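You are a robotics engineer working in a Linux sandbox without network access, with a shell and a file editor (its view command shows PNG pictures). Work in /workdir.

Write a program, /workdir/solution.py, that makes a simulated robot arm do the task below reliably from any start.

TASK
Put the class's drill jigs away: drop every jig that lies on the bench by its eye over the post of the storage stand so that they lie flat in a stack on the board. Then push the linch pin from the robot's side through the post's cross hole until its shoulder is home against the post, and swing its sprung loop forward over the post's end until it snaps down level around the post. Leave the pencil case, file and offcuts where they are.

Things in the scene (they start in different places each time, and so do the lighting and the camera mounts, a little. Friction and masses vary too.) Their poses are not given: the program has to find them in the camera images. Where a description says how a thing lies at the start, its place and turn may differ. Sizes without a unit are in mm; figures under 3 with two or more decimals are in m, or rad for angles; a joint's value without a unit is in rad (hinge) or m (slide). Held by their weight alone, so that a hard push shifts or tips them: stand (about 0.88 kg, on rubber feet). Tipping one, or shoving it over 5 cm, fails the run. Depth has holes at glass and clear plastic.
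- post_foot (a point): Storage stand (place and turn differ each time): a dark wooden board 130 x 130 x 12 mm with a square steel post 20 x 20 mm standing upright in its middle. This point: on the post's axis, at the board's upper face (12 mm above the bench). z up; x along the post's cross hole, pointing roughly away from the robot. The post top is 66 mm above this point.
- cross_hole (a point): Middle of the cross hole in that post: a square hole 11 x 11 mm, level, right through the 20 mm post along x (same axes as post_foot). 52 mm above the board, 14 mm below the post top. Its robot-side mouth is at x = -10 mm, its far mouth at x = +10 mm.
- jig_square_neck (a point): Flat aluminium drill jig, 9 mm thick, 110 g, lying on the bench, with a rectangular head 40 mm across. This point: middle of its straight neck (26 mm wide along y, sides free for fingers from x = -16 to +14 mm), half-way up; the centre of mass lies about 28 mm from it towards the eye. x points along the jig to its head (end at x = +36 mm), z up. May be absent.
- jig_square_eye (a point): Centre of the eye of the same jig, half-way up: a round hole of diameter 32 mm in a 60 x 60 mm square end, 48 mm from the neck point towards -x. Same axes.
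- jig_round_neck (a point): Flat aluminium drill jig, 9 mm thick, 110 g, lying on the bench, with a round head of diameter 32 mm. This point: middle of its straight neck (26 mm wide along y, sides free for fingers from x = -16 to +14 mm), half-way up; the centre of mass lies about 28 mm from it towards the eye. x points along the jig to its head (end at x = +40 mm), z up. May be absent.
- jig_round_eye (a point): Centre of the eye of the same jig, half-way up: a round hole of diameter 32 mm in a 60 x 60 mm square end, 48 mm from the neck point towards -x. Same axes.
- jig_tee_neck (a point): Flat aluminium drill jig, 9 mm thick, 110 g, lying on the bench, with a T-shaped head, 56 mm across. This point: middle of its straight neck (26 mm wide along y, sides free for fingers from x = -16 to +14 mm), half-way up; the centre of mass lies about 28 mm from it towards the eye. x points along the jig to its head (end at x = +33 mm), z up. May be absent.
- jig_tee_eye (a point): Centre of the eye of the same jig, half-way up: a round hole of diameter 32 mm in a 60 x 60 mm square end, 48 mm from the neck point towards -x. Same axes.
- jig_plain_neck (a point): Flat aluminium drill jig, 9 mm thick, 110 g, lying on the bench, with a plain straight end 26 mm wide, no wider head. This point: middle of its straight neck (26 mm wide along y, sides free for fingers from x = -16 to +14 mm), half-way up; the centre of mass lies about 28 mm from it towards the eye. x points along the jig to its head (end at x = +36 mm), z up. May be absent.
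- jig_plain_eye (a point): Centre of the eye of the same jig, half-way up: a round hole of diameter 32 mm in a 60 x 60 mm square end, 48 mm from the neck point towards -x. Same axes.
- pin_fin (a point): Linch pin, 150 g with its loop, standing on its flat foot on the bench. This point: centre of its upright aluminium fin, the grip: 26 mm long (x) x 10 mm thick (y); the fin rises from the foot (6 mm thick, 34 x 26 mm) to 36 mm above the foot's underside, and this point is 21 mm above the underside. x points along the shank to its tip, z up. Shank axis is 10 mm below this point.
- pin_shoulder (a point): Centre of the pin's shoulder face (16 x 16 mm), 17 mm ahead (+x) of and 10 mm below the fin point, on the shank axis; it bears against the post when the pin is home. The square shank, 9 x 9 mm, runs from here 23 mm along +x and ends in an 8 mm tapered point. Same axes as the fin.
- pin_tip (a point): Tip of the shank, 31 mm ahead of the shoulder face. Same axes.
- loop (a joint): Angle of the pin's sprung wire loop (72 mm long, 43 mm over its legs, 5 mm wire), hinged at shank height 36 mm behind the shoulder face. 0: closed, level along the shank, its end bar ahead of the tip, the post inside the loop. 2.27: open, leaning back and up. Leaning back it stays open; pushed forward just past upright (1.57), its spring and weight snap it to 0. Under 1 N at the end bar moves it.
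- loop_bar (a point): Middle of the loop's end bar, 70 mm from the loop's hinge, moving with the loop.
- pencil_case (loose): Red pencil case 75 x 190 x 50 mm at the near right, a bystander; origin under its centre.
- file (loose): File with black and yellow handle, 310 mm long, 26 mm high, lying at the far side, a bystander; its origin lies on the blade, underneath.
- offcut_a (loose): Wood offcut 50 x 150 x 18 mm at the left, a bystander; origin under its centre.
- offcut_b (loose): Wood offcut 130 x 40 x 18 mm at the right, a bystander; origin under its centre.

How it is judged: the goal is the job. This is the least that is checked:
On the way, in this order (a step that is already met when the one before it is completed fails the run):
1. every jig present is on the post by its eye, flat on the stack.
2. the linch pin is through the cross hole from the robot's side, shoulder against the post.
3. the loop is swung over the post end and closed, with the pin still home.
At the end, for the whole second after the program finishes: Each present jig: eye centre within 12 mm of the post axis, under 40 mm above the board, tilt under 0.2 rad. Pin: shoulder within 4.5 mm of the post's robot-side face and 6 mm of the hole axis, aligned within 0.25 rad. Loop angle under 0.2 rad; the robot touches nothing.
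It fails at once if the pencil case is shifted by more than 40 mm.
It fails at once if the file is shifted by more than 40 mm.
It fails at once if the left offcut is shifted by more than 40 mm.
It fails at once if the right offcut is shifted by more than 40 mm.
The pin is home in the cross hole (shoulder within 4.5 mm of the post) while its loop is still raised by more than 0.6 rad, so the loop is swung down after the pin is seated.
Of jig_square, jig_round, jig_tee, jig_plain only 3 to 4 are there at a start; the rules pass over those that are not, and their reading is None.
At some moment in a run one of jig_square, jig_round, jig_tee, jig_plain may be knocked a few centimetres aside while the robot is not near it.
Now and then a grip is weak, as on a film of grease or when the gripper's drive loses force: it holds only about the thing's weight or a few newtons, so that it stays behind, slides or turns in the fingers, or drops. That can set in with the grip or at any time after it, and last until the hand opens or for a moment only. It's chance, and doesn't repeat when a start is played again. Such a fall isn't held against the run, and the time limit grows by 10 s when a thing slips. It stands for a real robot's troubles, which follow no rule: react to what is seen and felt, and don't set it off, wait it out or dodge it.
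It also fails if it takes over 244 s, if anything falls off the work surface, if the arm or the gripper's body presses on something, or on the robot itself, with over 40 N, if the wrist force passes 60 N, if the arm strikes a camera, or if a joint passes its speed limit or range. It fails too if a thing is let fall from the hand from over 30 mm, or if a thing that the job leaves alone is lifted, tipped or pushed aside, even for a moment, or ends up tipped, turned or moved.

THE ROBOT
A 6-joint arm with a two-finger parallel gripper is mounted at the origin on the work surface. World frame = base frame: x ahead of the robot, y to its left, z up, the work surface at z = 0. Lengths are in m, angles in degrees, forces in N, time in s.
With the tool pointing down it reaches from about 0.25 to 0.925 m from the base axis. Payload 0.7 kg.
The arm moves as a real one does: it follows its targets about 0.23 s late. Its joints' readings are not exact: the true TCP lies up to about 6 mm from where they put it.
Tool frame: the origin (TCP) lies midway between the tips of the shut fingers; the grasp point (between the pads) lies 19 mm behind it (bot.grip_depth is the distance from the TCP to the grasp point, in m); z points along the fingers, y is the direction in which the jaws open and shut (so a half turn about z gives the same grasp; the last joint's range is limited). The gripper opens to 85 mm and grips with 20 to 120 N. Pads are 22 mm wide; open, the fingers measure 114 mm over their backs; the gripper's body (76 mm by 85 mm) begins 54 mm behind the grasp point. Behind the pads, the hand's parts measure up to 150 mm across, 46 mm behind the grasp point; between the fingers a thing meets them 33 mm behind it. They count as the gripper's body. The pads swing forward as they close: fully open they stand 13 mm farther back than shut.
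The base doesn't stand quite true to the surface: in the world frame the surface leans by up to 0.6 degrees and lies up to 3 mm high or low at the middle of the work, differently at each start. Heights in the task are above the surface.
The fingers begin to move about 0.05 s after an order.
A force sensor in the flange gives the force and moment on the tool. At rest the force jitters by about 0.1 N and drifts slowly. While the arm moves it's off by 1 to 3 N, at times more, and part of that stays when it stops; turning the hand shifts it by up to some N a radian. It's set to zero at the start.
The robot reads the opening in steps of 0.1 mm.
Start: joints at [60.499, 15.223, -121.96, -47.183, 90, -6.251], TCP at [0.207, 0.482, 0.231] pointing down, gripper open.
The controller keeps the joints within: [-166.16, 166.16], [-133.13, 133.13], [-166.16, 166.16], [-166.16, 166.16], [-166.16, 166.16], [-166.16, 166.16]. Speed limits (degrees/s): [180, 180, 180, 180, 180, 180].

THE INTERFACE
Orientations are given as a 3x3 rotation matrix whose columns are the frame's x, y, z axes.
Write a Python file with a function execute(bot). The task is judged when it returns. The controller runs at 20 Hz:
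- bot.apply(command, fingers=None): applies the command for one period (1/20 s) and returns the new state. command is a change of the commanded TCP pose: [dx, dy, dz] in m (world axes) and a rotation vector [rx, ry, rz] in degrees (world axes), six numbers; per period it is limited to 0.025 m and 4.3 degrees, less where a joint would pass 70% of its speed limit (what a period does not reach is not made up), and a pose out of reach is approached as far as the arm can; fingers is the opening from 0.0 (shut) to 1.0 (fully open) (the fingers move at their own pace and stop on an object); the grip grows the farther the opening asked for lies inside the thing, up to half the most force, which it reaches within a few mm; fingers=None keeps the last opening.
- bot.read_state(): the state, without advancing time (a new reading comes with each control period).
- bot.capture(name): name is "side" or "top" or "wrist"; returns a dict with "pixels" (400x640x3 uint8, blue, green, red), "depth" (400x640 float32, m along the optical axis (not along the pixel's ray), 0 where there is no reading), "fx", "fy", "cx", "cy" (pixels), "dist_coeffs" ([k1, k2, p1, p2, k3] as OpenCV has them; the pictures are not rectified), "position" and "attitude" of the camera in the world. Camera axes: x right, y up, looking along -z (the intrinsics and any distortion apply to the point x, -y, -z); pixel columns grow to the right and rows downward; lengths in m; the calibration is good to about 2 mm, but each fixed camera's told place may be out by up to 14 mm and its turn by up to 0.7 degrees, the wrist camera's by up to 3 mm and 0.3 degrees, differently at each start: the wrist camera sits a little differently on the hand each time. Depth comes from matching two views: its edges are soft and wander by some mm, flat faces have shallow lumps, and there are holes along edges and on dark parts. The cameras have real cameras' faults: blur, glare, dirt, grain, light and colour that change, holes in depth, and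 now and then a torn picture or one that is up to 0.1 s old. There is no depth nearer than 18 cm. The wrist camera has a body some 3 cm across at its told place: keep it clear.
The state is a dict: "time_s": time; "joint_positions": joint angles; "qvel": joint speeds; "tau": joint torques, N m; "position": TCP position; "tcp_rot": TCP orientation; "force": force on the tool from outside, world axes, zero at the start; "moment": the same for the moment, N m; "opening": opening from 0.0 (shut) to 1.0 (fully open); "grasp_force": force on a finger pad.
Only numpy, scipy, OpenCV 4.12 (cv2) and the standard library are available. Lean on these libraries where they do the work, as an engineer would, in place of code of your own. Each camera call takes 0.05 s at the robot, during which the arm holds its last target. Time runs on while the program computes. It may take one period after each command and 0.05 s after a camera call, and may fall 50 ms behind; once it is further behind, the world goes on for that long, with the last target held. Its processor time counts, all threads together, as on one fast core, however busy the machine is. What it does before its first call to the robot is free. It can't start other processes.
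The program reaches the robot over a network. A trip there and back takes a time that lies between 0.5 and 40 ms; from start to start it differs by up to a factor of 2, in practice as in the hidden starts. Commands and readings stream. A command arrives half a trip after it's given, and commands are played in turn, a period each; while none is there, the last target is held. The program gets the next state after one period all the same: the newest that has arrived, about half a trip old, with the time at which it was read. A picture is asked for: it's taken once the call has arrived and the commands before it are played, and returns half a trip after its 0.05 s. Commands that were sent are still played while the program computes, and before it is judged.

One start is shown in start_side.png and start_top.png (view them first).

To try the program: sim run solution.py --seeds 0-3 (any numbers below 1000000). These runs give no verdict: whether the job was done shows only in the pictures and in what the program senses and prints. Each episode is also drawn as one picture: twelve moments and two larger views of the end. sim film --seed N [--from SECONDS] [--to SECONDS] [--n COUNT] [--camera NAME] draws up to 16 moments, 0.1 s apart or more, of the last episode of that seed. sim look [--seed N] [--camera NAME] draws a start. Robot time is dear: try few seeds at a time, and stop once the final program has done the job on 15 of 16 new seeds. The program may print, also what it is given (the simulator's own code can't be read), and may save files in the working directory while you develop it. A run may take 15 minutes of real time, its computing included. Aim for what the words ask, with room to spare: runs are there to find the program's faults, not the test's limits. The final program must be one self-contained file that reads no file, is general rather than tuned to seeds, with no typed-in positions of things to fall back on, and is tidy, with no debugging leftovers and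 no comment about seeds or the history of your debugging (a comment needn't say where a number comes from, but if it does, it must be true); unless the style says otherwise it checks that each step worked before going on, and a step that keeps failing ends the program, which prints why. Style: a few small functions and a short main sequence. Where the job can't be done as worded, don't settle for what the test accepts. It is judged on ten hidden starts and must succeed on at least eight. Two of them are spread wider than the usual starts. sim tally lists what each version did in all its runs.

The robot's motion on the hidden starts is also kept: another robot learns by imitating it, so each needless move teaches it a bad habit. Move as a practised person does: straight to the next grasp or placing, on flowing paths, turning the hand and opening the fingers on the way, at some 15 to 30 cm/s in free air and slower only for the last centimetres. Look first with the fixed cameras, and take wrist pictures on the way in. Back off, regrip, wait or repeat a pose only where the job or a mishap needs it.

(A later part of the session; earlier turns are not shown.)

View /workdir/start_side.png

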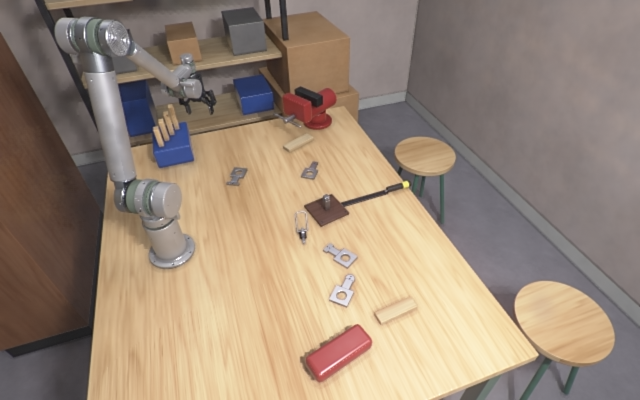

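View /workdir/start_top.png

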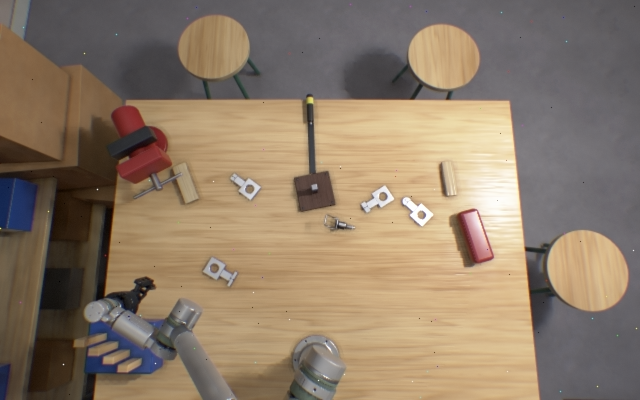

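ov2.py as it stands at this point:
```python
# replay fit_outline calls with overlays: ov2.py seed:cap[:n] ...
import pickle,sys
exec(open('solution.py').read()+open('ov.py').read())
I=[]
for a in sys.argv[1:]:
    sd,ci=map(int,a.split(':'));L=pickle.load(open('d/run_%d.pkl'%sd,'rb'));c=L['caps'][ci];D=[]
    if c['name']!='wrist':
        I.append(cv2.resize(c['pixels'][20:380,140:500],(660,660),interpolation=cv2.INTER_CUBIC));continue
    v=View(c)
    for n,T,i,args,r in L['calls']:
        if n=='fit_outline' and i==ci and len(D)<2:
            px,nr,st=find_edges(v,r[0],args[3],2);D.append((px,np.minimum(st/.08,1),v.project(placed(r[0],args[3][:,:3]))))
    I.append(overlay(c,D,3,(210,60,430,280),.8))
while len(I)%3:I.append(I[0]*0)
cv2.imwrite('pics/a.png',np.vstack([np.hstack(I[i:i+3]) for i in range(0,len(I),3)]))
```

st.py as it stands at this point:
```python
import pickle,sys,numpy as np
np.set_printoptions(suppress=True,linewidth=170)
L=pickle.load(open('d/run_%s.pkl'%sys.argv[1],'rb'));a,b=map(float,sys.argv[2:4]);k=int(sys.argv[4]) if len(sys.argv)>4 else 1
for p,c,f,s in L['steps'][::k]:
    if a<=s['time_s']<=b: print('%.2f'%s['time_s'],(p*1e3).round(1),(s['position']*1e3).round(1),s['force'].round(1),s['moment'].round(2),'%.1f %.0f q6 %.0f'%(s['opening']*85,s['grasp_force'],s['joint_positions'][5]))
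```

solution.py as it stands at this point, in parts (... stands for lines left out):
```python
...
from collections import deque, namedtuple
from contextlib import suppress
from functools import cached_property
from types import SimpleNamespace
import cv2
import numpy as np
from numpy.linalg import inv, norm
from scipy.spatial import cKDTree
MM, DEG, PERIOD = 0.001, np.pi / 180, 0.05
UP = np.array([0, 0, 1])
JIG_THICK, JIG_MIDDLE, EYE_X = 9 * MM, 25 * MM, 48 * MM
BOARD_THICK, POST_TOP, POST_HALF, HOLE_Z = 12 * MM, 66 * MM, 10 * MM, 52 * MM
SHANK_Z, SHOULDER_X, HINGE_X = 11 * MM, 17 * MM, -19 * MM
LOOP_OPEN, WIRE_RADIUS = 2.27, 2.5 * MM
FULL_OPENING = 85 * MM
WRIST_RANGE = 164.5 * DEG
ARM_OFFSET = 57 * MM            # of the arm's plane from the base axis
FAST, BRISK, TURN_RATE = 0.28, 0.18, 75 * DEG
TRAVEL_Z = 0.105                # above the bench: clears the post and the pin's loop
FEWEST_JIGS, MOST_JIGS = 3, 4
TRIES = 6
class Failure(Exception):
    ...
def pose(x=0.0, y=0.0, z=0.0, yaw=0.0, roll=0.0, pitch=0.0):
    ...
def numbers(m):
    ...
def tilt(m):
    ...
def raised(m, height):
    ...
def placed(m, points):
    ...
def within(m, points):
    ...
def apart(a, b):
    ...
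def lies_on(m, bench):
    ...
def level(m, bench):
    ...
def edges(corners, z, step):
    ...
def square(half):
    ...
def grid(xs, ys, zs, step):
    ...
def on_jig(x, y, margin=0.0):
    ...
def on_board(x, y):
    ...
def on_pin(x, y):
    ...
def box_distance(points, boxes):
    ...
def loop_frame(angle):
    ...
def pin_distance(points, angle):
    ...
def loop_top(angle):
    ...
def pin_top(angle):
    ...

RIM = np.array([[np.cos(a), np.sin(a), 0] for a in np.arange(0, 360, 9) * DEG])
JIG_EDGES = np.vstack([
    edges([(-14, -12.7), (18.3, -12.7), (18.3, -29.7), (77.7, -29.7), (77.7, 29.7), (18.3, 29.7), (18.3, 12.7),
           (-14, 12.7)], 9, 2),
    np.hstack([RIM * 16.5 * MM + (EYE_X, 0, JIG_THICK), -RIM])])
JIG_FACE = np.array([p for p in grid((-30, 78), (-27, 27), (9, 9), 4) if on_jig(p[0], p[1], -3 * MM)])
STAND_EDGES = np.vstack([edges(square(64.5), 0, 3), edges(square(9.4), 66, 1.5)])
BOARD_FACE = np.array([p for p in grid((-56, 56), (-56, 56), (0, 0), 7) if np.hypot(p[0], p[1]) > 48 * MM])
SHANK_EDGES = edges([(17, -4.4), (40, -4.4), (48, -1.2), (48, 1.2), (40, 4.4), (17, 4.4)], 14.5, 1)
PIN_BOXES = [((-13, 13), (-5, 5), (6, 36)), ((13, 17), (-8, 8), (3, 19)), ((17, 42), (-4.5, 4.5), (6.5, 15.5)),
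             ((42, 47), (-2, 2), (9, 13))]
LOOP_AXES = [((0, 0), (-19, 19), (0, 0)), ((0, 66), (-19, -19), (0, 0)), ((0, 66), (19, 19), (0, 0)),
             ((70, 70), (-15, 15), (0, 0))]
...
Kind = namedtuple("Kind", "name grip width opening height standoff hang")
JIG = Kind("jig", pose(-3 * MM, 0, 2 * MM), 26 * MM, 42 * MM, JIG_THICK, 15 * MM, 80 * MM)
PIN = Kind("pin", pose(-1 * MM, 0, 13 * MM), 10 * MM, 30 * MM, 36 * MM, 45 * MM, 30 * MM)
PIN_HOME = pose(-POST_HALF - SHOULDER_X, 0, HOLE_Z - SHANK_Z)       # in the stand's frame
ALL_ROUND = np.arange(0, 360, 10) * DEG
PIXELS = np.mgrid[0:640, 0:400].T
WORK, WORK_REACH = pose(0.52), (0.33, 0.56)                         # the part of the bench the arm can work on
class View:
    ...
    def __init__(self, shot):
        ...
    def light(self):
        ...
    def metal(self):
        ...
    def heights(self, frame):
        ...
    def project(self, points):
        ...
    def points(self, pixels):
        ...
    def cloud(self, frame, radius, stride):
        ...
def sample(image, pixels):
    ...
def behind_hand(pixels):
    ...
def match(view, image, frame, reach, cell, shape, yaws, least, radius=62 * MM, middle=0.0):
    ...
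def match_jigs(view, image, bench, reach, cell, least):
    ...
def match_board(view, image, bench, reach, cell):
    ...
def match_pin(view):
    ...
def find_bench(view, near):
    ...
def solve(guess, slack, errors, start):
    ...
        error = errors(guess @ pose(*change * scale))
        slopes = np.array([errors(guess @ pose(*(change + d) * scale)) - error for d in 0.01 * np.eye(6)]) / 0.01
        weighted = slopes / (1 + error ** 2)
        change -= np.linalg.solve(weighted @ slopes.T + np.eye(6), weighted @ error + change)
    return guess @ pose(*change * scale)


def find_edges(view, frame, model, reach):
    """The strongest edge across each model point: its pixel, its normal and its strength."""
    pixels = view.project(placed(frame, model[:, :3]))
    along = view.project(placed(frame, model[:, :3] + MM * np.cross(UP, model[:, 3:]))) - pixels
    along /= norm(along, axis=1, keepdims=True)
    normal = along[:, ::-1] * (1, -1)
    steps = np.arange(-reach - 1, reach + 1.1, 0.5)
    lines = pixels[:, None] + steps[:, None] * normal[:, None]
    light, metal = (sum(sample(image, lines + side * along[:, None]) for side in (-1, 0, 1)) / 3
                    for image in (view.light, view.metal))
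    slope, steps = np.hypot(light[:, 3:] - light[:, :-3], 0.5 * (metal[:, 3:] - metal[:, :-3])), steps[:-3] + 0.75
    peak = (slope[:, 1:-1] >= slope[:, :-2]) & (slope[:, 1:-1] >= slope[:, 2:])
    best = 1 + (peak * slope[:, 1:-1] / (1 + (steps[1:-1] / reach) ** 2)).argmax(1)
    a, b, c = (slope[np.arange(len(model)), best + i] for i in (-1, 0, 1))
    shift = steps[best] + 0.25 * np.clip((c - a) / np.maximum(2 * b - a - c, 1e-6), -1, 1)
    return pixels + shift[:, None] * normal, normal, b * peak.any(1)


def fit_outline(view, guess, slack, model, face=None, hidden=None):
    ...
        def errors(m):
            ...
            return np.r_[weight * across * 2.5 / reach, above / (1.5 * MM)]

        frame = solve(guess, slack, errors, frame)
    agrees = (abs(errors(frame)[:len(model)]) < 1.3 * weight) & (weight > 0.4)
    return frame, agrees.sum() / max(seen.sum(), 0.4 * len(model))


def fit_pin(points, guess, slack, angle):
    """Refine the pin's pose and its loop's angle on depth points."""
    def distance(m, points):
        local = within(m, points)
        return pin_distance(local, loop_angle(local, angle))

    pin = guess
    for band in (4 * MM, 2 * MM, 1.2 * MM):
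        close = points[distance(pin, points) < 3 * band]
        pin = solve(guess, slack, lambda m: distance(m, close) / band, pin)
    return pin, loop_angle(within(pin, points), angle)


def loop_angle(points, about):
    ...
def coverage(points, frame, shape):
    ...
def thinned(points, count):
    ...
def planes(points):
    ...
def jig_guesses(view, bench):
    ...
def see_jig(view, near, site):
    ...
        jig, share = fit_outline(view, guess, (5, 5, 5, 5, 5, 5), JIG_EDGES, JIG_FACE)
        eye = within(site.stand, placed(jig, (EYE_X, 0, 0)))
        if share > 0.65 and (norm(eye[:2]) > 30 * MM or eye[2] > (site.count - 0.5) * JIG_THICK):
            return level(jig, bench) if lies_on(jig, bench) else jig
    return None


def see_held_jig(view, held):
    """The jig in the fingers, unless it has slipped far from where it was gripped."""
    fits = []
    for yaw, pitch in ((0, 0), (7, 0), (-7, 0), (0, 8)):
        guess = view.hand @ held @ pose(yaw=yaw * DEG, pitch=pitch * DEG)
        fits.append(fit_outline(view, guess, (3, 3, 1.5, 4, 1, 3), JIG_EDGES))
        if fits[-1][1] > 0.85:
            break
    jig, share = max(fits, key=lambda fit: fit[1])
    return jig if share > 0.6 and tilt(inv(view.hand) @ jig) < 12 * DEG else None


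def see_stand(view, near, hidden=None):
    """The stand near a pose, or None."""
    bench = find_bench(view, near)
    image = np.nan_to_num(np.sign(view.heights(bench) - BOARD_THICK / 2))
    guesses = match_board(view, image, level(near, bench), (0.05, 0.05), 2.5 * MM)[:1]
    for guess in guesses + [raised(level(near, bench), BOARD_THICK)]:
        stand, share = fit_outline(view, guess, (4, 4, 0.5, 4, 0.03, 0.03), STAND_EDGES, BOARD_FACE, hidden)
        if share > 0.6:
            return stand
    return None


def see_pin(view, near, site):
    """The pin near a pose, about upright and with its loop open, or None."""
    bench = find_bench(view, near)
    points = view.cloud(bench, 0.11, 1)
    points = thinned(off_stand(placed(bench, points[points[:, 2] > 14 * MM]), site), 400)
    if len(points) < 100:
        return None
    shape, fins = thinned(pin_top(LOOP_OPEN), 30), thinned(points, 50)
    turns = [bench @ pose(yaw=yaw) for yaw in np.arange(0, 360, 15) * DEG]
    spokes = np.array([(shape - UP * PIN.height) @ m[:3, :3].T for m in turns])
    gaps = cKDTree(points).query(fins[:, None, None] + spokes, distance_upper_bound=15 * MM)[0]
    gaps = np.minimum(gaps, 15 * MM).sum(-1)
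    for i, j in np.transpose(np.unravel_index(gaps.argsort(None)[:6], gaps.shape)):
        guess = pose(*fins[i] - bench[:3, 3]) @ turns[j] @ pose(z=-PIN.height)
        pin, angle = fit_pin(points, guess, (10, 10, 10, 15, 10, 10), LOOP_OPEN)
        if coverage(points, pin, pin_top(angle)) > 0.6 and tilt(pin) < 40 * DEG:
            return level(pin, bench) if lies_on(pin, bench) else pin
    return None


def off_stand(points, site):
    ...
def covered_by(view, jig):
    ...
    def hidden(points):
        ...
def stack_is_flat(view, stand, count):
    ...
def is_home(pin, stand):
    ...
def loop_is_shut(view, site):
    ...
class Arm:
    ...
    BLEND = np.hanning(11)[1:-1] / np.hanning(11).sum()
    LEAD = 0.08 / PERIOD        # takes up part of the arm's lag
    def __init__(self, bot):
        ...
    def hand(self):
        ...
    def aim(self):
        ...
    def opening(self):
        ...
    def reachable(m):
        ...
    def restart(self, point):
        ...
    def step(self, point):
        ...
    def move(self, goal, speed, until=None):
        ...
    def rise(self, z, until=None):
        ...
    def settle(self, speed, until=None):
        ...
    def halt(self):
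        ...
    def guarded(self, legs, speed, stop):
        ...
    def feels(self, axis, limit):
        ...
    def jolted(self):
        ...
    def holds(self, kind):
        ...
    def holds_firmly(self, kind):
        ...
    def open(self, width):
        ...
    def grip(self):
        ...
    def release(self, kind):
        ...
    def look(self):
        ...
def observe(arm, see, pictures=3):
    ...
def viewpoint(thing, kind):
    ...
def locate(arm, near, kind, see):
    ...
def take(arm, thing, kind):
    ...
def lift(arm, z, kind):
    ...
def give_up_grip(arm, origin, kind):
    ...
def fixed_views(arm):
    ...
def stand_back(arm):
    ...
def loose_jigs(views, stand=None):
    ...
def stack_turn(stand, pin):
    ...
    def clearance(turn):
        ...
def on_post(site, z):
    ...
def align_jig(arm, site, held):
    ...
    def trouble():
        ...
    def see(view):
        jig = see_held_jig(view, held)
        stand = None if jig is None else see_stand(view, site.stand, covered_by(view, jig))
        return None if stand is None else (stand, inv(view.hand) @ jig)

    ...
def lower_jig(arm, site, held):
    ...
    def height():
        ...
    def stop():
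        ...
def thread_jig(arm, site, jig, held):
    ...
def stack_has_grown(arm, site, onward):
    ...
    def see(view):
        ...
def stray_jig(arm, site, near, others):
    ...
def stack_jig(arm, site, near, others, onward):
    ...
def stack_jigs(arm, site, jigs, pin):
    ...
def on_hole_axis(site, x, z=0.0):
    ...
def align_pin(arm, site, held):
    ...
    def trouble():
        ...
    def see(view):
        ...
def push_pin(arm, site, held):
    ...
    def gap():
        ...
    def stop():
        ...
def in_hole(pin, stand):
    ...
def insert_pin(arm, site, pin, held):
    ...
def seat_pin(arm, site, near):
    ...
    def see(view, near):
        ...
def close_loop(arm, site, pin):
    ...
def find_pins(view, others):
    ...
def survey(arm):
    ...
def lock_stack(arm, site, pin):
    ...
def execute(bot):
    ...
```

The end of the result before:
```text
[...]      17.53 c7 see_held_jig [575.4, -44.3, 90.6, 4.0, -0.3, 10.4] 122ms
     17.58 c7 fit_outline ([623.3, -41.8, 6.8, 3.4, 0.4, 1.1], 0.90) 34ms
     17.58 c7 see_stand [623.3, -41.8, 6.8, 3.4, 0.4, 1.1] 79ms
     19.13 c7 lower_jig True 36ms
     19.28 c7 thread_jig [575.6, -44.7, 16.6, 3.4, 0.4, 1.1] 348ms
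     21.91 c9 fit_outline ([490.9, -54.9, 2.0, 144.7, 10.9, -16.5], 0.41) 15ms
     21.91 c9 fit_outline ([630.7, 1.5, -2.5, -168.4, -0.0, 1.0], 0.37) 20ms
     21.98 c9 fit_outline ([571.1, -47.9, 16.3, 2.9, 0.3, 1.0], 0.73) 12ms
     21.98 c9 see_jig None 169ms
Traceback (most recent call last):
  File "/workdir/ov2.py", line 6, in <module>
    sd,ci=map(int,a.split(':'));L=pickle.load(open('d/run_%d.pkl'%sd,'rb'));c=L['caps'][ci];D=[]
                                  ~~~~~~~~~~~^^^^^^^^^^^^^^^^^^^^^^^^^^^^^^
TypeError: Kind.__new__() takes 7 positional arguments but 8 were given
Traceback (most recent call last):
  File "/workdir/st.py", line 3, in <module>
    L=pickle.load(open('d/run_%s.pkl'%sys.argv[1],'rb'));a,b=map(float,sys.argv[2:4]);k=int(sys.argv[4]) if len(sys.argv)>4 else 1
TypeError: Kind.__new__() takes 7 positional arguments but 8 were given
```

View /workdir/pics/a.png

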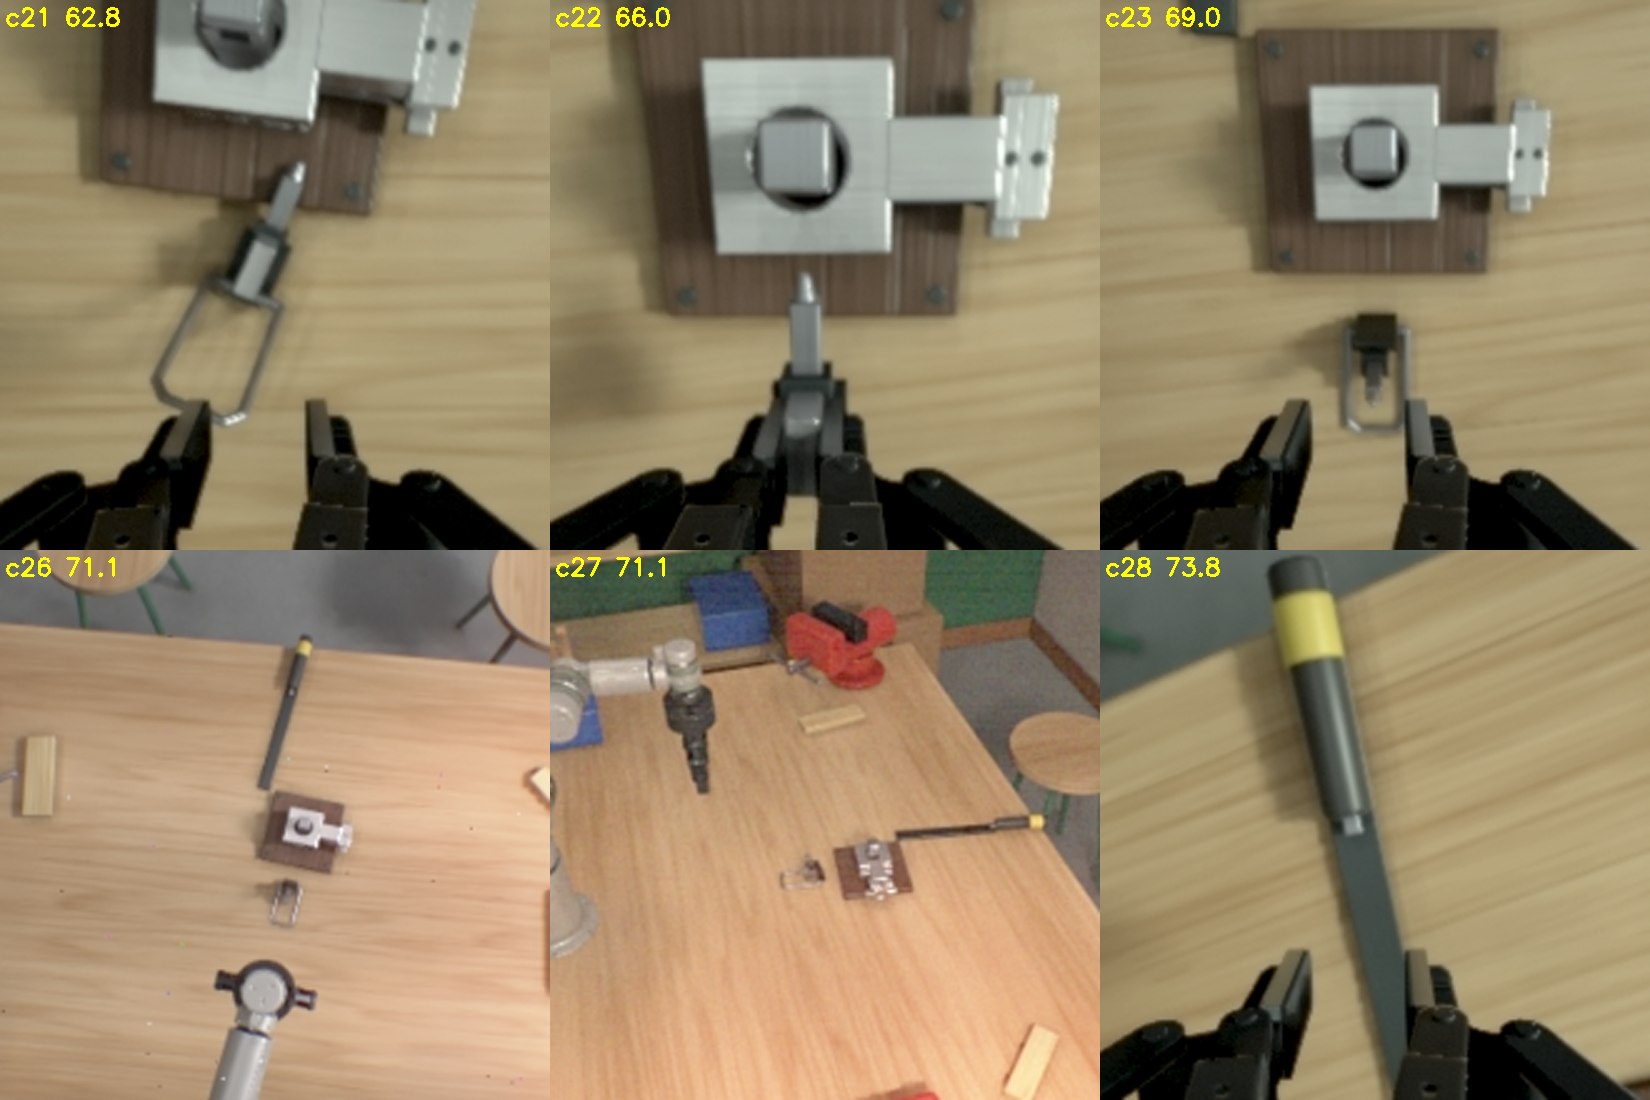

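```bash
cd /workdir; cat > program.py <<'E'
class Kind(tuple):
    def __new__(c,*a): return tuple.__new__(c,a)
E
python3 ov2.py 10:1 10:2 10:7 13:1 13:2 13:4 13:7 13:10 13:12 && python3 st.py 13 26.2 27.5
```

View /workdir/pics/a.png

```text
26.23 [511.6 -52.7  90.3] [509.5 -52.7  96.9] [ 1.9  2.1 -1.3] [-0.02  0.01 -0.05] 23.3 59 q6 -30
26.28 [512.3 -52.5  88.4] [509.5 -52.4  96.9] [ 1.6  1.9 -1. ] [-0.02  0.03 -0.03] 23.3 59 q6 -30
26.33 [512.8 -52.4  87. ] [509.4 -52.3  96.5] [ 1.4  2.1 -0.5] [-0.01  0.06 -0.04] 23.3 59 q6 -30
26.38 [512.9 -52.4  86.5] [509.7 -52.2  95.4] [ 1.3  2.5 -0.6] [-0.    0.04 -0.04] 23.3 59 q6 -30
26.43 [512.9 -52.4  86.6] [510.7 -52.1  93.9] [ 1.5  2.5 -0.6] [ 0.    0.01 -0.05] 23.3 59 q6 -30
26.48 [512.8 -52.4  87. ] [511.4 -52.   92. ] [ 2.1  2.7 -0.6] [ 0.02  0.01 -0.06] 23.3 59 q6 -30
26.53 [512.7 -52.5  87.3] [511.9 -51.9  90.4] [ 2.2  2.4 -0.6] [ 0.    0.01 -0.04] 23.3 59 q6 -30
26.58 [512.6 -52.5  87.4] [512.1 -51.9  89.3] [ 1.9  2.2 -0.9] [ 0.02  0.   -0.03] 23.3 59 q6 -30
26.63 [512.6 -52.5  87.4] [512.3 -51.9  88.6] [ 1.6  2.1 -0.7] [ 0.01  0.02 -0.05] 23.3 59 q6 -30
26.68 [512.6 -52.5  87.3] [512.5 -51.9  88.3] [ 1.6  2.1 -0.9] [ 0.01  0.   -0.06] 23.3 59 q6 -30
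26.73 [512.6 -52.5  86.9] [512.5 -52.   88.2] [ 1.5  2.1 -0.6] [ 0.02  0.02 -0.05] 23.3 59 q6 -30
26.78 [512.6 -52.5  86. ] [512.6 -52.1  88.1] [ 1.3  2.3 -0.6] [ 0.02  0.02 -0.06] 23.3 59 q6 -30
26.83 [512.6 -52.5  84.6] [512.7 -52.1  88. ] [ 1.3  2.3 -0.5] [ 0.01  0.01 -0.07] 23.3 59 q6 -30
26.88 [512.6 -52.5  82.8] [512.6 -52.1  87.7] [ 1.7  2.4 -0.6] [ 0.02  0.   -0.05] 23.3 59 q6 -30
26.93 [512.6 -52.5  80.7] [512.4 -52.1  87. ] [ 1.7  2.3 -0.4] [ 0.01  0.03 -0.05] 23.3 59 q6 -30
26.98 [512.5 -52.4  78.4] [512.2 -52.   85.9] [ 1.7  2.6 -0.6] [ 0.    0.02 -0.05] 23.3 59 q6 -30
27.03 [512.5 -52.4  76.1] [512.6 -52.1  84.9] [ 1.4  2.7 -0.3] [ 0.02  0.02 -0.04] 23.3 59 q6 -30
27.08 [512.4 -52.4  73.5] [513.1 -52.2  83.6] [1.8 2.3 0. ] [ 0.02  0.02 -0.05] 23.3 59 q6 -30
27.13 [512.4 -52.4  70.4] [513.6 -52.3  82.1] [1.9 2.6 0.2] [ 0.    0.01 -0.03] 23.3 59 q6 -30
27.18 [512.4 -52.4  66.6] [514.1 -52.4  80.3] [1.6 2.6 2. ] [ 0.07  0.03 -0.04] 23.3 59 q6 -30
27.23 [512.3 -52.4  62.2] [515.1 -52.7  78.8] [-2.5  1.9  9.1] [ 0.08  0.67 -0.01] 23.3 60 q6 -30
27.28 [515.1 -52.7  78.8] [515.4 -53.   76.7] [-10.3   1.5  17.9] [0.07 1.97 0.02] 23.3 61 q6 -30
27.33 [515.1 -52.7  79.2] [515.3 -53.2  74.3] [-12.7   0.   22.1] [-0.18  2.17 -0.03] 23.3 61 q6 -30
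27.38 [515.1 -52.7  80.9] [515.1 -53.2  73.3] [-11.7  -0.3  20.6] [-0.31  2.   -0.04] 23.3 61 q6 -30
27.43 [515.1 -52.7  84.7] [515.  -53.2  73.5] [-6.  -0.9 19.9] [-0.38  0.97 -0.08] 23.3 61 q6 -30
27.48 [515.  -52.7  89.8] [514.8 -53.1  74.5] [-3.4  0.  15.3] [-0.29  0.62 -0.09] 23.3 61 q6 -30
```

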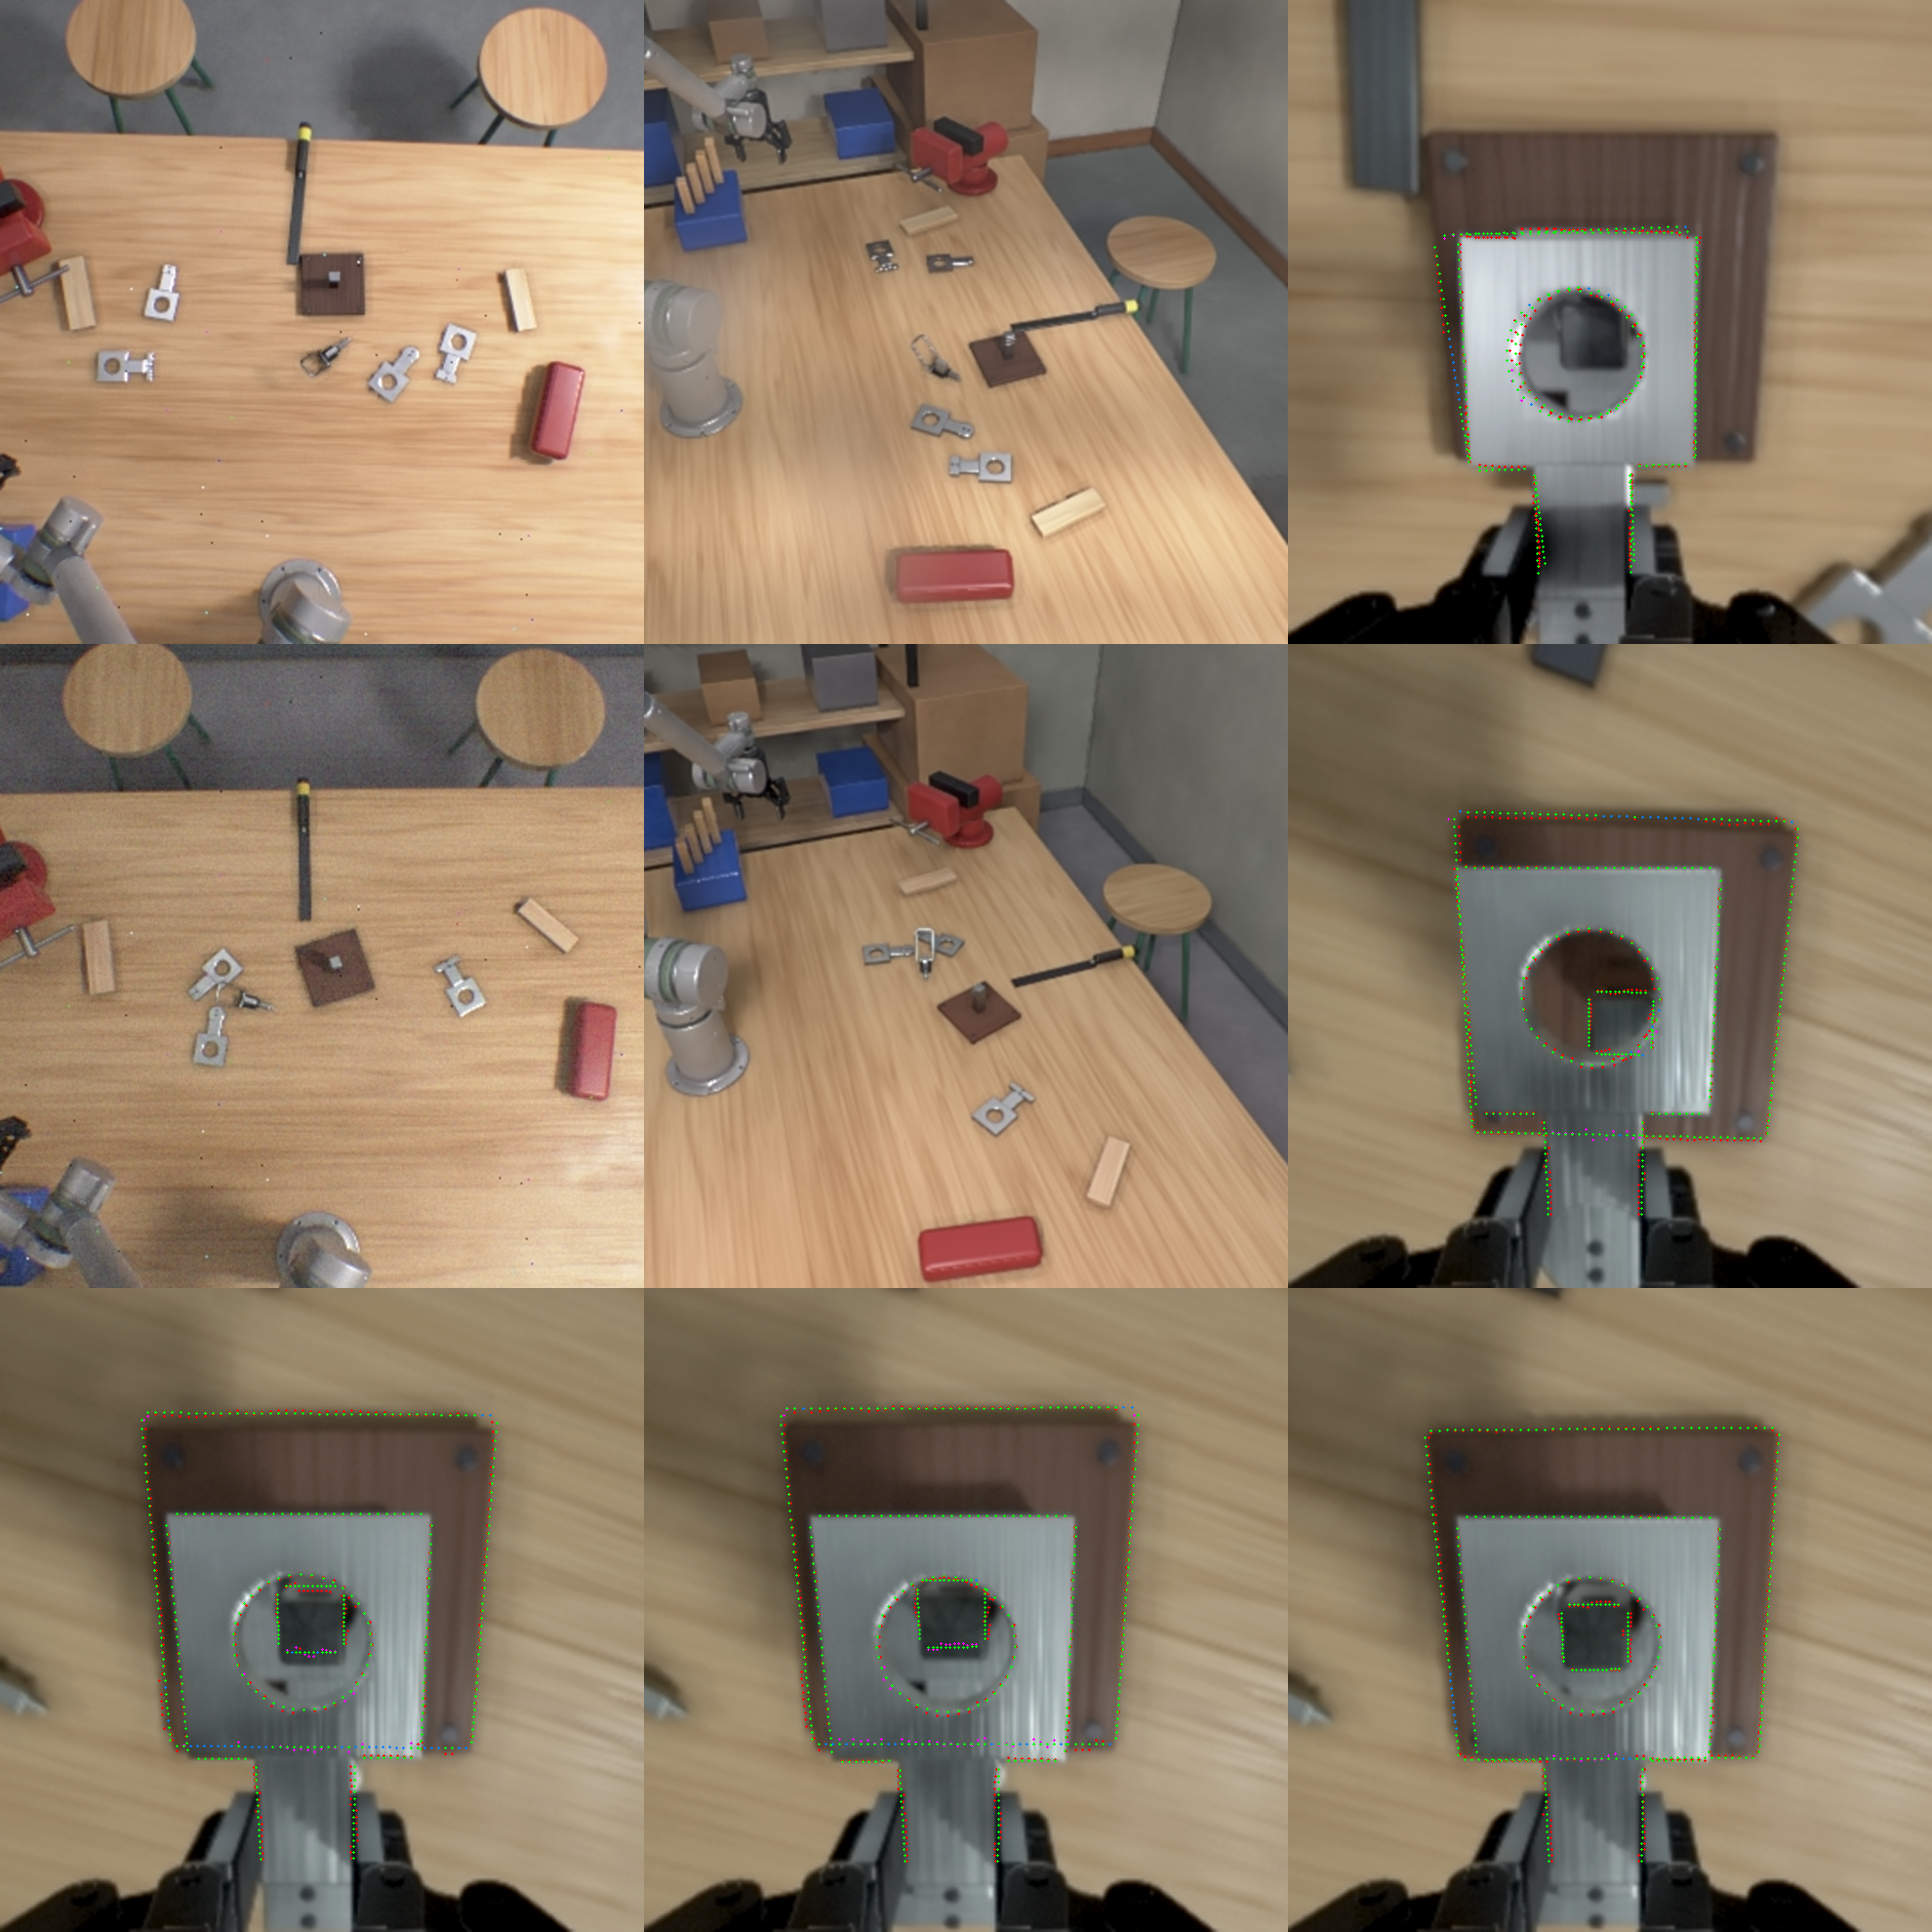

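```bash
cd /workdir; python3 - <<'E'
exec(open('ed.py').read())
cut("def find_edges","def fit_pin",'''def find_edges(view, images, frame, model, reach):
    """The strongest edge across each model point: its pixel, its normal and its strength."""
    pixels = view.project(placed(frame, model[:, :3]))
    along = view.project(placed(frame, model[:, :3] + MM * np.cross(UP, model[:, 3:]))) - pixels
    along /= norm(along, axis=1, keepdims=True)
    normal = along[:, ::-1] * (1, -1)
    steps = np.arange(-reach - 1, reach + 1.1, 0.5)
    lines = pixels[:, None] + steps[:, None] * normal[:, None]
    profiles = np.mean([[sample(image, lines + side * along[:, None]) for side in (-1, 0, 1)] for image in images], 1)
    slope, steps = norm(profiles[..., 3:] - profiles[..., :-3], axis=0), steps[:-3] + 0.75
    peak = (slope[:, 1:-1] >= slope[:, :-2]) & (slope[:, 1:-1] >= slope[:, 2:])
    slope = np.nan_to_num(slope)
    best = 1 + (peak * slope[:, 1:-1] / (1 + (steps[1:-1] / reach) ** 2)).argmax(1)
    a, b, c = (slope[np.arange(len(model)), best + i] for i in (-1, 0, 1))
    shift = steps[best] + 0.25 * np.clip((c - a) / np.maximum(2 * b - a - c, 1e-6), -1, 1)
    return pixels + shift[:, None] * normal, normal, b * peak.any(1)


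def fit_outline(view, guess, slack, model, face=None, hidden=None, images=None, reaches=(8, 4, 2)):
    """Refine a pose on the picture's edges and the depth of one face. Also gives the share of edge that agrees."""
    frame, images = guess, images or (view.light, 0.5 * view.metal)
    for reach in reaches:
        pixels, normal, strength = find_edges(view, images, frame, model, reach)
        seen = ~behind_hand(pixels)
        if hidden:
            seen &= ~hidden(placed(frame, model[:, :3]))
        weight = np.minimum(strength / 0.08, 1) * seen
        surface = np.zeros((0, 3)) if face is None else view.points(view.project(placed(frame, face)))

        def errors(m):
            across = ((view.project(placed(m, model[:, :3])) - pixels) * normal).sum(1)
            above = within(m, surface)[:, 2] - (0 if face is None else face[0, 2])
            return np.r_[weight * across * 2.5 / reach, above / (1.5 * MM)]

        frame = solve(guess, slack, errors, frame)
    agrees = (abs(errors(frame)[:len(model)]) < 1.3 * weight) & (weight > 0.4)
    return frame, agrees.sum() / max(seen.sum(), 0.4 * len(model))


''')
rep("STAND_EDGES = np.vstack([edges(square(64.5), 0, 3), edges(square(9.4), 66, 1.5)])","BOARD_EDGES = edges(square(64.5), 0, 3)\nSTAND_EDGES = np.vstack([BOARD_EDGES, edges(square(9.4), 66, 0.7)])")
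cut("def see_stand","def see_pin(",'''def see_stand(view, near, hidden=None):
    """The stand near a pose, or None. Its outline is taken from depth first, as shadows mislead in the picture."""
    bench = level(near, find_bench(view, near))
    relief = np.clip(view.heights(bench) / BOARD_THICK, 0, 1) - 0.5
    guesses = match_board(view, np.nan_to_num(relief), bench, (0.05, 0.05), 2.5 * MM)[:1]
    for guess in guesses + [raised(bench, BOARD_THICK)]:
        rough, _ = fit_outline(view, guess, (4, 4, 0.5, 4, 0.03, 0.03), BOARD_EDGES, BOARD_FACE, hidden,
                               [0.2 * relief], (8, 3))
        stand, share = fit_outline(view, rough, (1, 1, 0.5, 1, 0.03, 0.03), STAND_EDGES, BOARD_FACE, hidden,
                                   reaches=(3, 2))
        if share > 0.5:
            return stand
    return None


''')
save()
E
cat > t8.py <<'E'
exec(open('solution.py').read())
import pickle,time,sys
np.set_printoptions(suppress=True,linewidth=170)
U=np.array([1e3,1e3,1e3,1/DEG,1/DEG,1/DEG])
_f=fit_outline;R=[]
def fit_outline(*a,**k):
    r=_f(*a,**k);R.append((a[1],)+r);return r
for sd in sys.argv[1:]:
    L=pickle.load(open('d/run_%s.pkl'%sd,'rb'));hj={}
    for name,T,ci,a,r in L['calls']:
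        if name=='see_held_jig': hj[ci]=r
        if name=='see_stand' and L['caps'][ci]['depth'] is not None:
            c=L['caps'][ci];c['depth']=c['depth'].astype('f4');v=View(c);R.clear();h=covered_by(v,hj[ci]) if ci in hj else None
            t=time.time();s=see_stand(v,a[1],h);t=time.time()-t
            if s is None: print(sd,ci,None,[x[2] for x in R]);continue
            g,ro,q=R[-2];sh=R[-1][2]
            po,pq=_f(v,s,(2,2,.01,.1,.01,.01),edges(square(9.4),66,.7),None,h,reaches=(3,2))
            D=lambda m:(numbers(inv(s)@m)*U)[[0,1,3]].round(1)
            print(sd,ci,'J' if h else ' ',(numbers(s)*U)[:4].round(1),'%.2f'%sh,'guess',D(g),'depth',D(ro),'%.2f'%q,'post',D(po)[:2],'%.2f'%pq,'old',D(r) if r is not None else None,'%dms'%(t*1e3))
E
python3 t8.py 0 1 2 3 4 5 10 11 12 13
```

```text
0 4 J [579.7 -10.9  11.9   7.1] 0.85 guess [-2.  -1.7 -2.1] depth [-0.1 -0.7 -0.1] 0.79 post [-0.1 -0.3] 0.79 old [ 0.  0. -0.] 51ms
0 7 J [579.3 -10.5  11.7   7.2] 0.84 guess [ 0.3 -2.8 -0.1] depth [ 0.3 -0.8 -0.5] 0.64 post [0.1 0.2] 0.68 old [-0.  -0.1 -0. ] 37ms
0 10 J [579.2 -10.7  11.6   7.2] 0.80 guess [ 0.1 -2.3  0. ] depth [ 0.4 -0.9 -0.2] 0.62 post [-0.3 -0.2] 0.70 old [ 0.  0. -0.] 38ms
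0 13 J [579.5 -11.   11.8   7. ] 0.83 guess [-0.4 -2.1  0.2] depth [-0.  -0.6  0. ] 0.81 post [-0.1 -0.7] 0.78 old [0.  0.2 0.1] 38ms
0 16   [577.5 -10.5  10.8   6.9] 0.65 guess [-3.2 -0.4  0.2] depth [ 0.1  0.2 -0.3] 0.08 post [ 0.1 -0.3] 0.97 old [-0.8  0.3  0.1] 38ms
1 4 J [586.8  52.5   7.4  -7.3] 0.95 guess [ 0.3 -1.   2.3] depth [-0.2 -0.3 -0. ] 0.75 post [ 0.8 -0.3] 0.19 old [-0.  0.  0.] 36ms
1 7 J [586.7  52.1   7.2  -7.1] 0.95 guess [-0.3 -2.1 -0.1] depth [-0.1 -0.2 -0.2] 0.71 post [ 0.4 -0.2] 0.84 old [-0.1  0.1 -0. ] 37ms
1 11 J [586.6  52.    7.3  -7.2] 0.90 guess [-0.3  0.1  0. ] depth [-0.3  0.  -0.1] 0.55 post [ 0.5 -0.2] 0.67 old [-0.1  0.1  0. ] 36ms
1 15   [586.1  52.2   7.1  -7.3] 0.75 guess [ 0.1 -0.   0.1] depth [0.1 0.3 0.2] 0.40 post [-0.1 -0.6] 0.92 old [ 0.1  0.2 -0. ] 50ms
1 16   [585.5  52.2   7.4  -7.3] 0.79 guess [ 0.5  0.2 -0.1] depth [ 0.6 -0.2 -0. ] 0.60 post [-0.3 -0.6] 0.92 old [ 0.1  0.2 -0. ] 58ms
1 17   [585.5  52.1   7.8  -7.2] 0.93 guess [-0.1  0.3 -0.1] depth [ 0.5 -0.1 -0.1] 0.70 post [-0.3 -0.3] 1.00 old [0.2 0.1 0. ] 59ms
2 4 J [588.9  -2.5   7.3   5. ] 0.94 guess [ 0.1 -1.2 -0. ] depth [-0.3 -0.7  0.2] 0.84 post [-0.6 -0.6] 1.00 old [0.2 0.2 0. ] 51ms
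2 7 J [588.4  -2.5   7.1   5.3] 0.91 guess [ 0.5 -2.4 -0.2] depth [-0.3 -0.6 -0. ] 0.87 post [-0.1 -0.4] 0.74 old [0.  0.1 0. ] 61ms
2 10 J [588.2  -2.7   6.9   5.2] 0.85 guess [ 0.1 -2.2  0.1] depth [ 0.1 -0.4 -0. ] 0.61 post [ 0.1 -0.5] 0.89 old [-0.   0.3 -0. ] 60ms
2 14 J [588.6  -2.9   7.    5.1] 0.77 guess [-0.6 -1.8  0.1] depth [-0.7 -0.1  0.2] 0.63 post [ 0.  -0.6] 0.77 old [ 0.   0.1 -0. ] 54ms
2 17   [587.8  -3.3   6.8   5.3] 0.74 guess [ 0.7  0.5 -0.2] depth [ 1.1  0.6 -0.2] 0.29 post [ 0.  -0.1] 0.99 old [-0.   0.1  0. ] 52ms
2 18   [587.7  -3.3   7.2   5.3] 0.96 guess [0.  0.2 0. ] depth [ 0.2 -0.1 -0. ] 0.78 post [-0.1 -0.3] 1.00 old [ 0.   0.1 -0. ] 58ms
2 19   [587.7  -3.5   7.5   5.3] 0.98 guess [-0.   0.4 -0.1] depth [ 0.5 -0.  -0. ] 0.77 post [-0.1 -0.4] 1.00 old [0.  0.1 0. ] 59ms
3 4 J [583.  -21.4   7.    4.1] 0.83 guess [ 0.9 -0.6  0.9] depth [-0.  -0.8 -0.1] 0.64 post [0.2 0.2] 0.77 old [-0.1 -0.  -0. ] 58ms
3 7 J [582.9 -21.9   6.9   4.1] 0.83 guess [-0.1 -2.  -0.1] depth [ 0.  -0.3  0.1] 0.60 post [ 0.2 -0.5] 0.78 old [-0.1 -0.1 -0. ] 62ms
3 11 J [582.8 -21.7   6.9   4.1] 0.87 guess [-0.  -0.1 -0. ] depth [-0.1 -0.4  0. ] 0.62 post [ 0.4 -0.7] 0.87 old [-0.1  0.2 -0.1] 61ms
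3 15   [582.4 -22.7   7.    4.2] 0.66 guess [ 0.2  1.2 -0.1] depth [ 0.7  0.7 -0.3] 0.36 post [-0.  -0.1] 0.96 old [0.  0.2 0. ] 52ms
3 16   [582.1 -22.2   7.2   4.1] 0.93 guess [ 0.2 -0.2  0. ] depth [ 0.3 -0.1 -0.2] 0.71 post [-0.1 -0.2] 1.00 old [ 0.   0.1 -0. ] 59ms
3 17   [582.1 -22.1   7.1   4.2] 0.89 guess [ 0.1  0.2 -0. ] depth [ 0.5 -0.1 -0. ] 0.74 post [-0.1 -0.4] 1.00 old [ 0.   0.2 -0. ] 59ms
3 18   [582.2 -22.3   7.4   4.2] 0.96 guess [-0.1  0.4 -0.1] depth [ 0.4 -0.2 -0.1] 0.76 post [-0.1 -0.4] 1.00 old [ 0.   0.2 -0. ] 57ms
4 8 J [580.5 -32.    8.5  -6.3] 0.80 guess [ 0.7 -0.1  1.3] depth [0.1 0.2 0.3] 0.82 post [ 0.2 -0.1] 0.90 old [-0.1 -0.  -0.1] 63ms
4 11 J [580.8 -32.    8.7  -6. ] 0.88 guess [-0.6 -0.1 -0.4] depth [-0.3 -0.2 -0.2] 0.63 post [ 0.1 -0. ] 0.97 old [-0.  -0.1 -0.1] 59ms
4 14 J [580.7 -32.    8.5  -6. ] 0.89 guess [-0.2 -0.2 -0.1] depth [-0.2 -0.3 -0.1] 0.63 post [0.1 0. ] 0.89 old [-0. -0. -0.] 53ms
4 17 J [580.7 -32.    8.4  -6.1] 0.91 guess [-0.3 -0.1  0. ] depth [-0.2  0.1 -0. ] 0.65 post [0.1 0. ] 0.93 old [-0.1 -0.1 -0. ] 60ms
4 22   [584.1 -31.6   7.7  -6.5] 0.72 guess [-1.1  1.7  0.4] depth [0.9 0.6 0.2] 0.22 post [-0.  -0.1] 0.92 old [-0.1  0.2  0.2] 62ms
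4 23   [583.5 -31.3   8.   -6.3] 0.84 guess [ 0.4 -0.1 -0. ] depth [0.2 0.  0.1] 0.83 post [-0.6 -0.3] 0.78 old [0.  0.3 0.1] 53ms
4 24   [583.5 -31.2   8.   -6.3] 0.85 guess [-0.3  0.2  0.1] depth [0.2 0.  0.1] 0.85 post [ 0.  -0.3] 0.91 old [-0.   0.2  0.1] 58ms
4 25   [583.6 -31.2   7.8  -6.3] 0.89 guess [-0.3  0.1  0. ] depth [0.2 0.  0. ] 0.83 post [-0.2 -0.3] 0.75 old [-0.   0.2  0. ] 62ms
5 4 J [584.2  37.8   5.8  18.7] 0.88 guess [ 1.6 -1.4  1.3] depth [0.4 0.1 0. ] 0.48 post [-0.1 -0.1] 0.94 old [0.2 0.1 0.1] 52ms
5 7 J [584.5  37.9   5.7  18.9] 0.91 guess [-0.3  0.3 -0. ] depth [ 0.   0.  -0.2] 0.62 post [-0.  -0.2] 0.95 old [ 0.   0.1 -0. ] 61ms
5 10 J [584.4  37.9   5.9  18.9] 0.82 guess [-0.   0.2  0. ] depth [ 0.2  0.  -0.3] 0.56 post [-0.  -0.3] 0.89 old [0.  0.1 0.1] 61ms
5 14   [585.1  37.9   5.5  18.3] 0.76 guess [-0.8  0.5  0.6] depth [-0.   0.4  0.1] 0.26 post [ 0.2 -0.3] 0.89 old [-0.2  0.2  0.1] 58ms
5 15   [586.5  38.3   5.6  18.4] 0.65 guess [0.7 0.4 0. ] depth [-0.2  0.5  0.1] 0.34 post [ 0.1 -0.6] 0.84 old [-0.2  0.7  0.4] 54ms
5 16   [586.6  38.3   5.6  18.4] 0.68 guess [ 0.6  0.4 -0. ] depth [-0.3  0.5  0. ] 0.31 post [ 0.1 -0.5] 0.91 old [-0.1  0.6  0.3] 62ms
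5 17   [586.3  38.3   5.5  18.5] 0.64 guess [ 0.9  0.3 -0.2] depth [-0.2  0.5  0.3] 0.34 post [ 0.1 -0.7] 0.82 old [-0.1  0.6  0.3] 59ms
5 19   [586.3  38.2   5.5  18.8] 0.62 guess [-4.1  0.4 -0.4] depth [0.3 0.7 0.1] 0.24 post [ 0.  -0.7] 0.70 old [-0.   0.3  0. ] 59ms
5 20   [586.   38.4   5.9  18.9] 0.89 guess [ 0.2  0.1 -0.1] depth [ 0.6  0.1 -0.1] 0.65 post [-0.8 -0.4] 0.83 old [0.3 0.1 0.1] 56ms
5 21   [586.4  38.7   6.1  18.8] 0.93 guess [-0.3  0.1  0.2] depth [ 0.4 -0.4 -0.1] 0.80 post [-0.3 -0.2] 0.98 old [0.1 0.1 0. ] 51ms
10 4 J [623.8 -41.7   6.9   3.5] 0.95 guess [-0.2 -0.7  1.5] depth [-0.1 -0.6 -0. ] 0.81 post [ 0.3 -0.5] 1.00 old [-0.1  0.4 -0. ] 63ms
10 7 J [623.4 -41.8   6.8   3.4] 0.83 guess [ 0.1 -1.9  0.1] depth [ 0.1 -0.4 -0.2] 0.58 post [ 0.1 -0.3] 0.74 old [-0.   0.1 -0. ] 57ms
11 4 J [583.6   3.6   3.7 -17.9] 0.85 guess [ 2.5 -0.2 -2.1] depth [ 0.1 -0.7 -0.2] 0.66 post [0.4 0.4] 0.65 old [-0.1  0.   0. ] 59ms
11 7 J [583.5   2.7   3.9 -18.1] 0.92 guess [ 2.2 -1.8  0.2] depth [0.2 0.1 0.1] 0.61 post [ 0.2 -0.1] 0.99 old [-0.1  0.2  0.1] 60ms
11 10 J [583.6   2.9   3.9 -18.1] 0.88 guess [ 2.3 -0.   0.1] depth [ 0.2 -0.1  0.2] 0.60 post [ 0.2 -0.2] 0.91 old [-0.   0.2  0.1] 60ms
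11 14   [583.7   2.6   3.8 -18.5] 0.84 guess [-0.4  0.3  0.5] depth [0.3 0.4 0.1] 0.27 post [ 0.1 -0.1] 0.98 old [-0.1  0.1  0.1] 50ms
11 15   [583.2   2.5   3.9 -17.9] 0.86 guess [ 0.3  0.2 -0.5] depth [ 0.5  0.  -0.1] 0.78 post [-0.  -0.3] 1.00 old [0.  0.1 0. ] 62ms
11 16   [583.3   2.1   4.4 -17.9] 0.91 guess [-0.3  0.4  0. ] depth [ 0.2 -0.1 -0.2] 0.74 post [-0.  -0.3] 1.00 old [ 0.   0.2 -0. ] 61ms
12 4 J [598.1 -25.4  11.4  18. ] 0.82 guess [-0.6 -1.3  2. ] depth [ 0.2 -0.1  0.4] 0.68 post [-0.1 -0.4] 0.99 old [-0.1  0.2 -0.2] 52ms
12 7 J [598.5 -25.3  11.1  18.6] 0.95 guess [-0.6  0.2 -0.7] depth [-0.4  0.2 -0.3] 0.57 post [ 0.1 -0.1] 1.00 old [-0.9  0.  -0.4] 55ms
12 10 J [597.9 -25.4  11.3  18.5] 0.89 guess [ 2.1  0.  -0.3] depth [ 0.3  0.2 -0.2] 0.49 post [-0.1 -0.2] 0.85 old [-0.   0.1 -0.1] 61ms
12 13 J [597.8 -25.3  11.1  18.5] 0.91 guess [-0.  -0.1 -0.1] depth [-0.1 -0.  -0.2] 0.56 post [0. 0.] 0.95 old [-0. -0. -0.] 60ms
12 16   [598.7 -24.9  10.7  18.5] 0.73 guess [-1.1 -0.1 -0.1] depth [ 0.1  0.1 -0.3] 0.25 post [ 0.  -0.5] 0.69 old [-0.   0.  -0.1] 50ms
12 17   [597.4 -25.2  11.2  18.3] 0.82 guess [ 1.2 -0.2  0.2] depth [ 0. -0. -0.] 0.66 post [-0.3 -0.5] 0.75 old [0.2 0.2 0. ] 59ms
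12 18   [597.6 -25.2  11.6  18.2] 0.92 guess [-0.1  0.3  0. ] depth [-0.3 -0.2 -0. ] 0.68 post [-0.2 -0.2] 0.99 old [0.1 0.1 0. ] 62ms
13 4 J [554.1 -37.8   9.7  18.5] 0.84 guess [ 1.3 -0.4  1.5] depth [-0.3 -0.  -0.3] 0.77 post [-0.2 -0.2] 0.85 old [1.6 0.1 0.1] 50ms
13 7 J [553.3 -38.2   9.4  18.1] 0.83 guess [2.3 0.4 0.5] depth [0.4 0.2 0.1] 0.62 post [ 0.1 -0.1] 0.98 old [ 4.3  0.1 -0.1] 60ms
13 10 J [556.1 -37.9   9.5  18.2] 0.81 guess [ 1.4 -1.8 -0.1] depth [ 0.   0.1 -0.1] 0.65 post [ 0.1 -0.2] 0.91 old [ 4.   0.1 -0.2] 62ms
13 12 J [556.1 -38.    9.5  18.4] 0.93 guess [ 1.3  0.3 -0.3] depth [ 0.   0.2 -0.1] 0.62 post [-0.  -0.1] 0.94 old [0.1 0.1 0. ] 59ms
```

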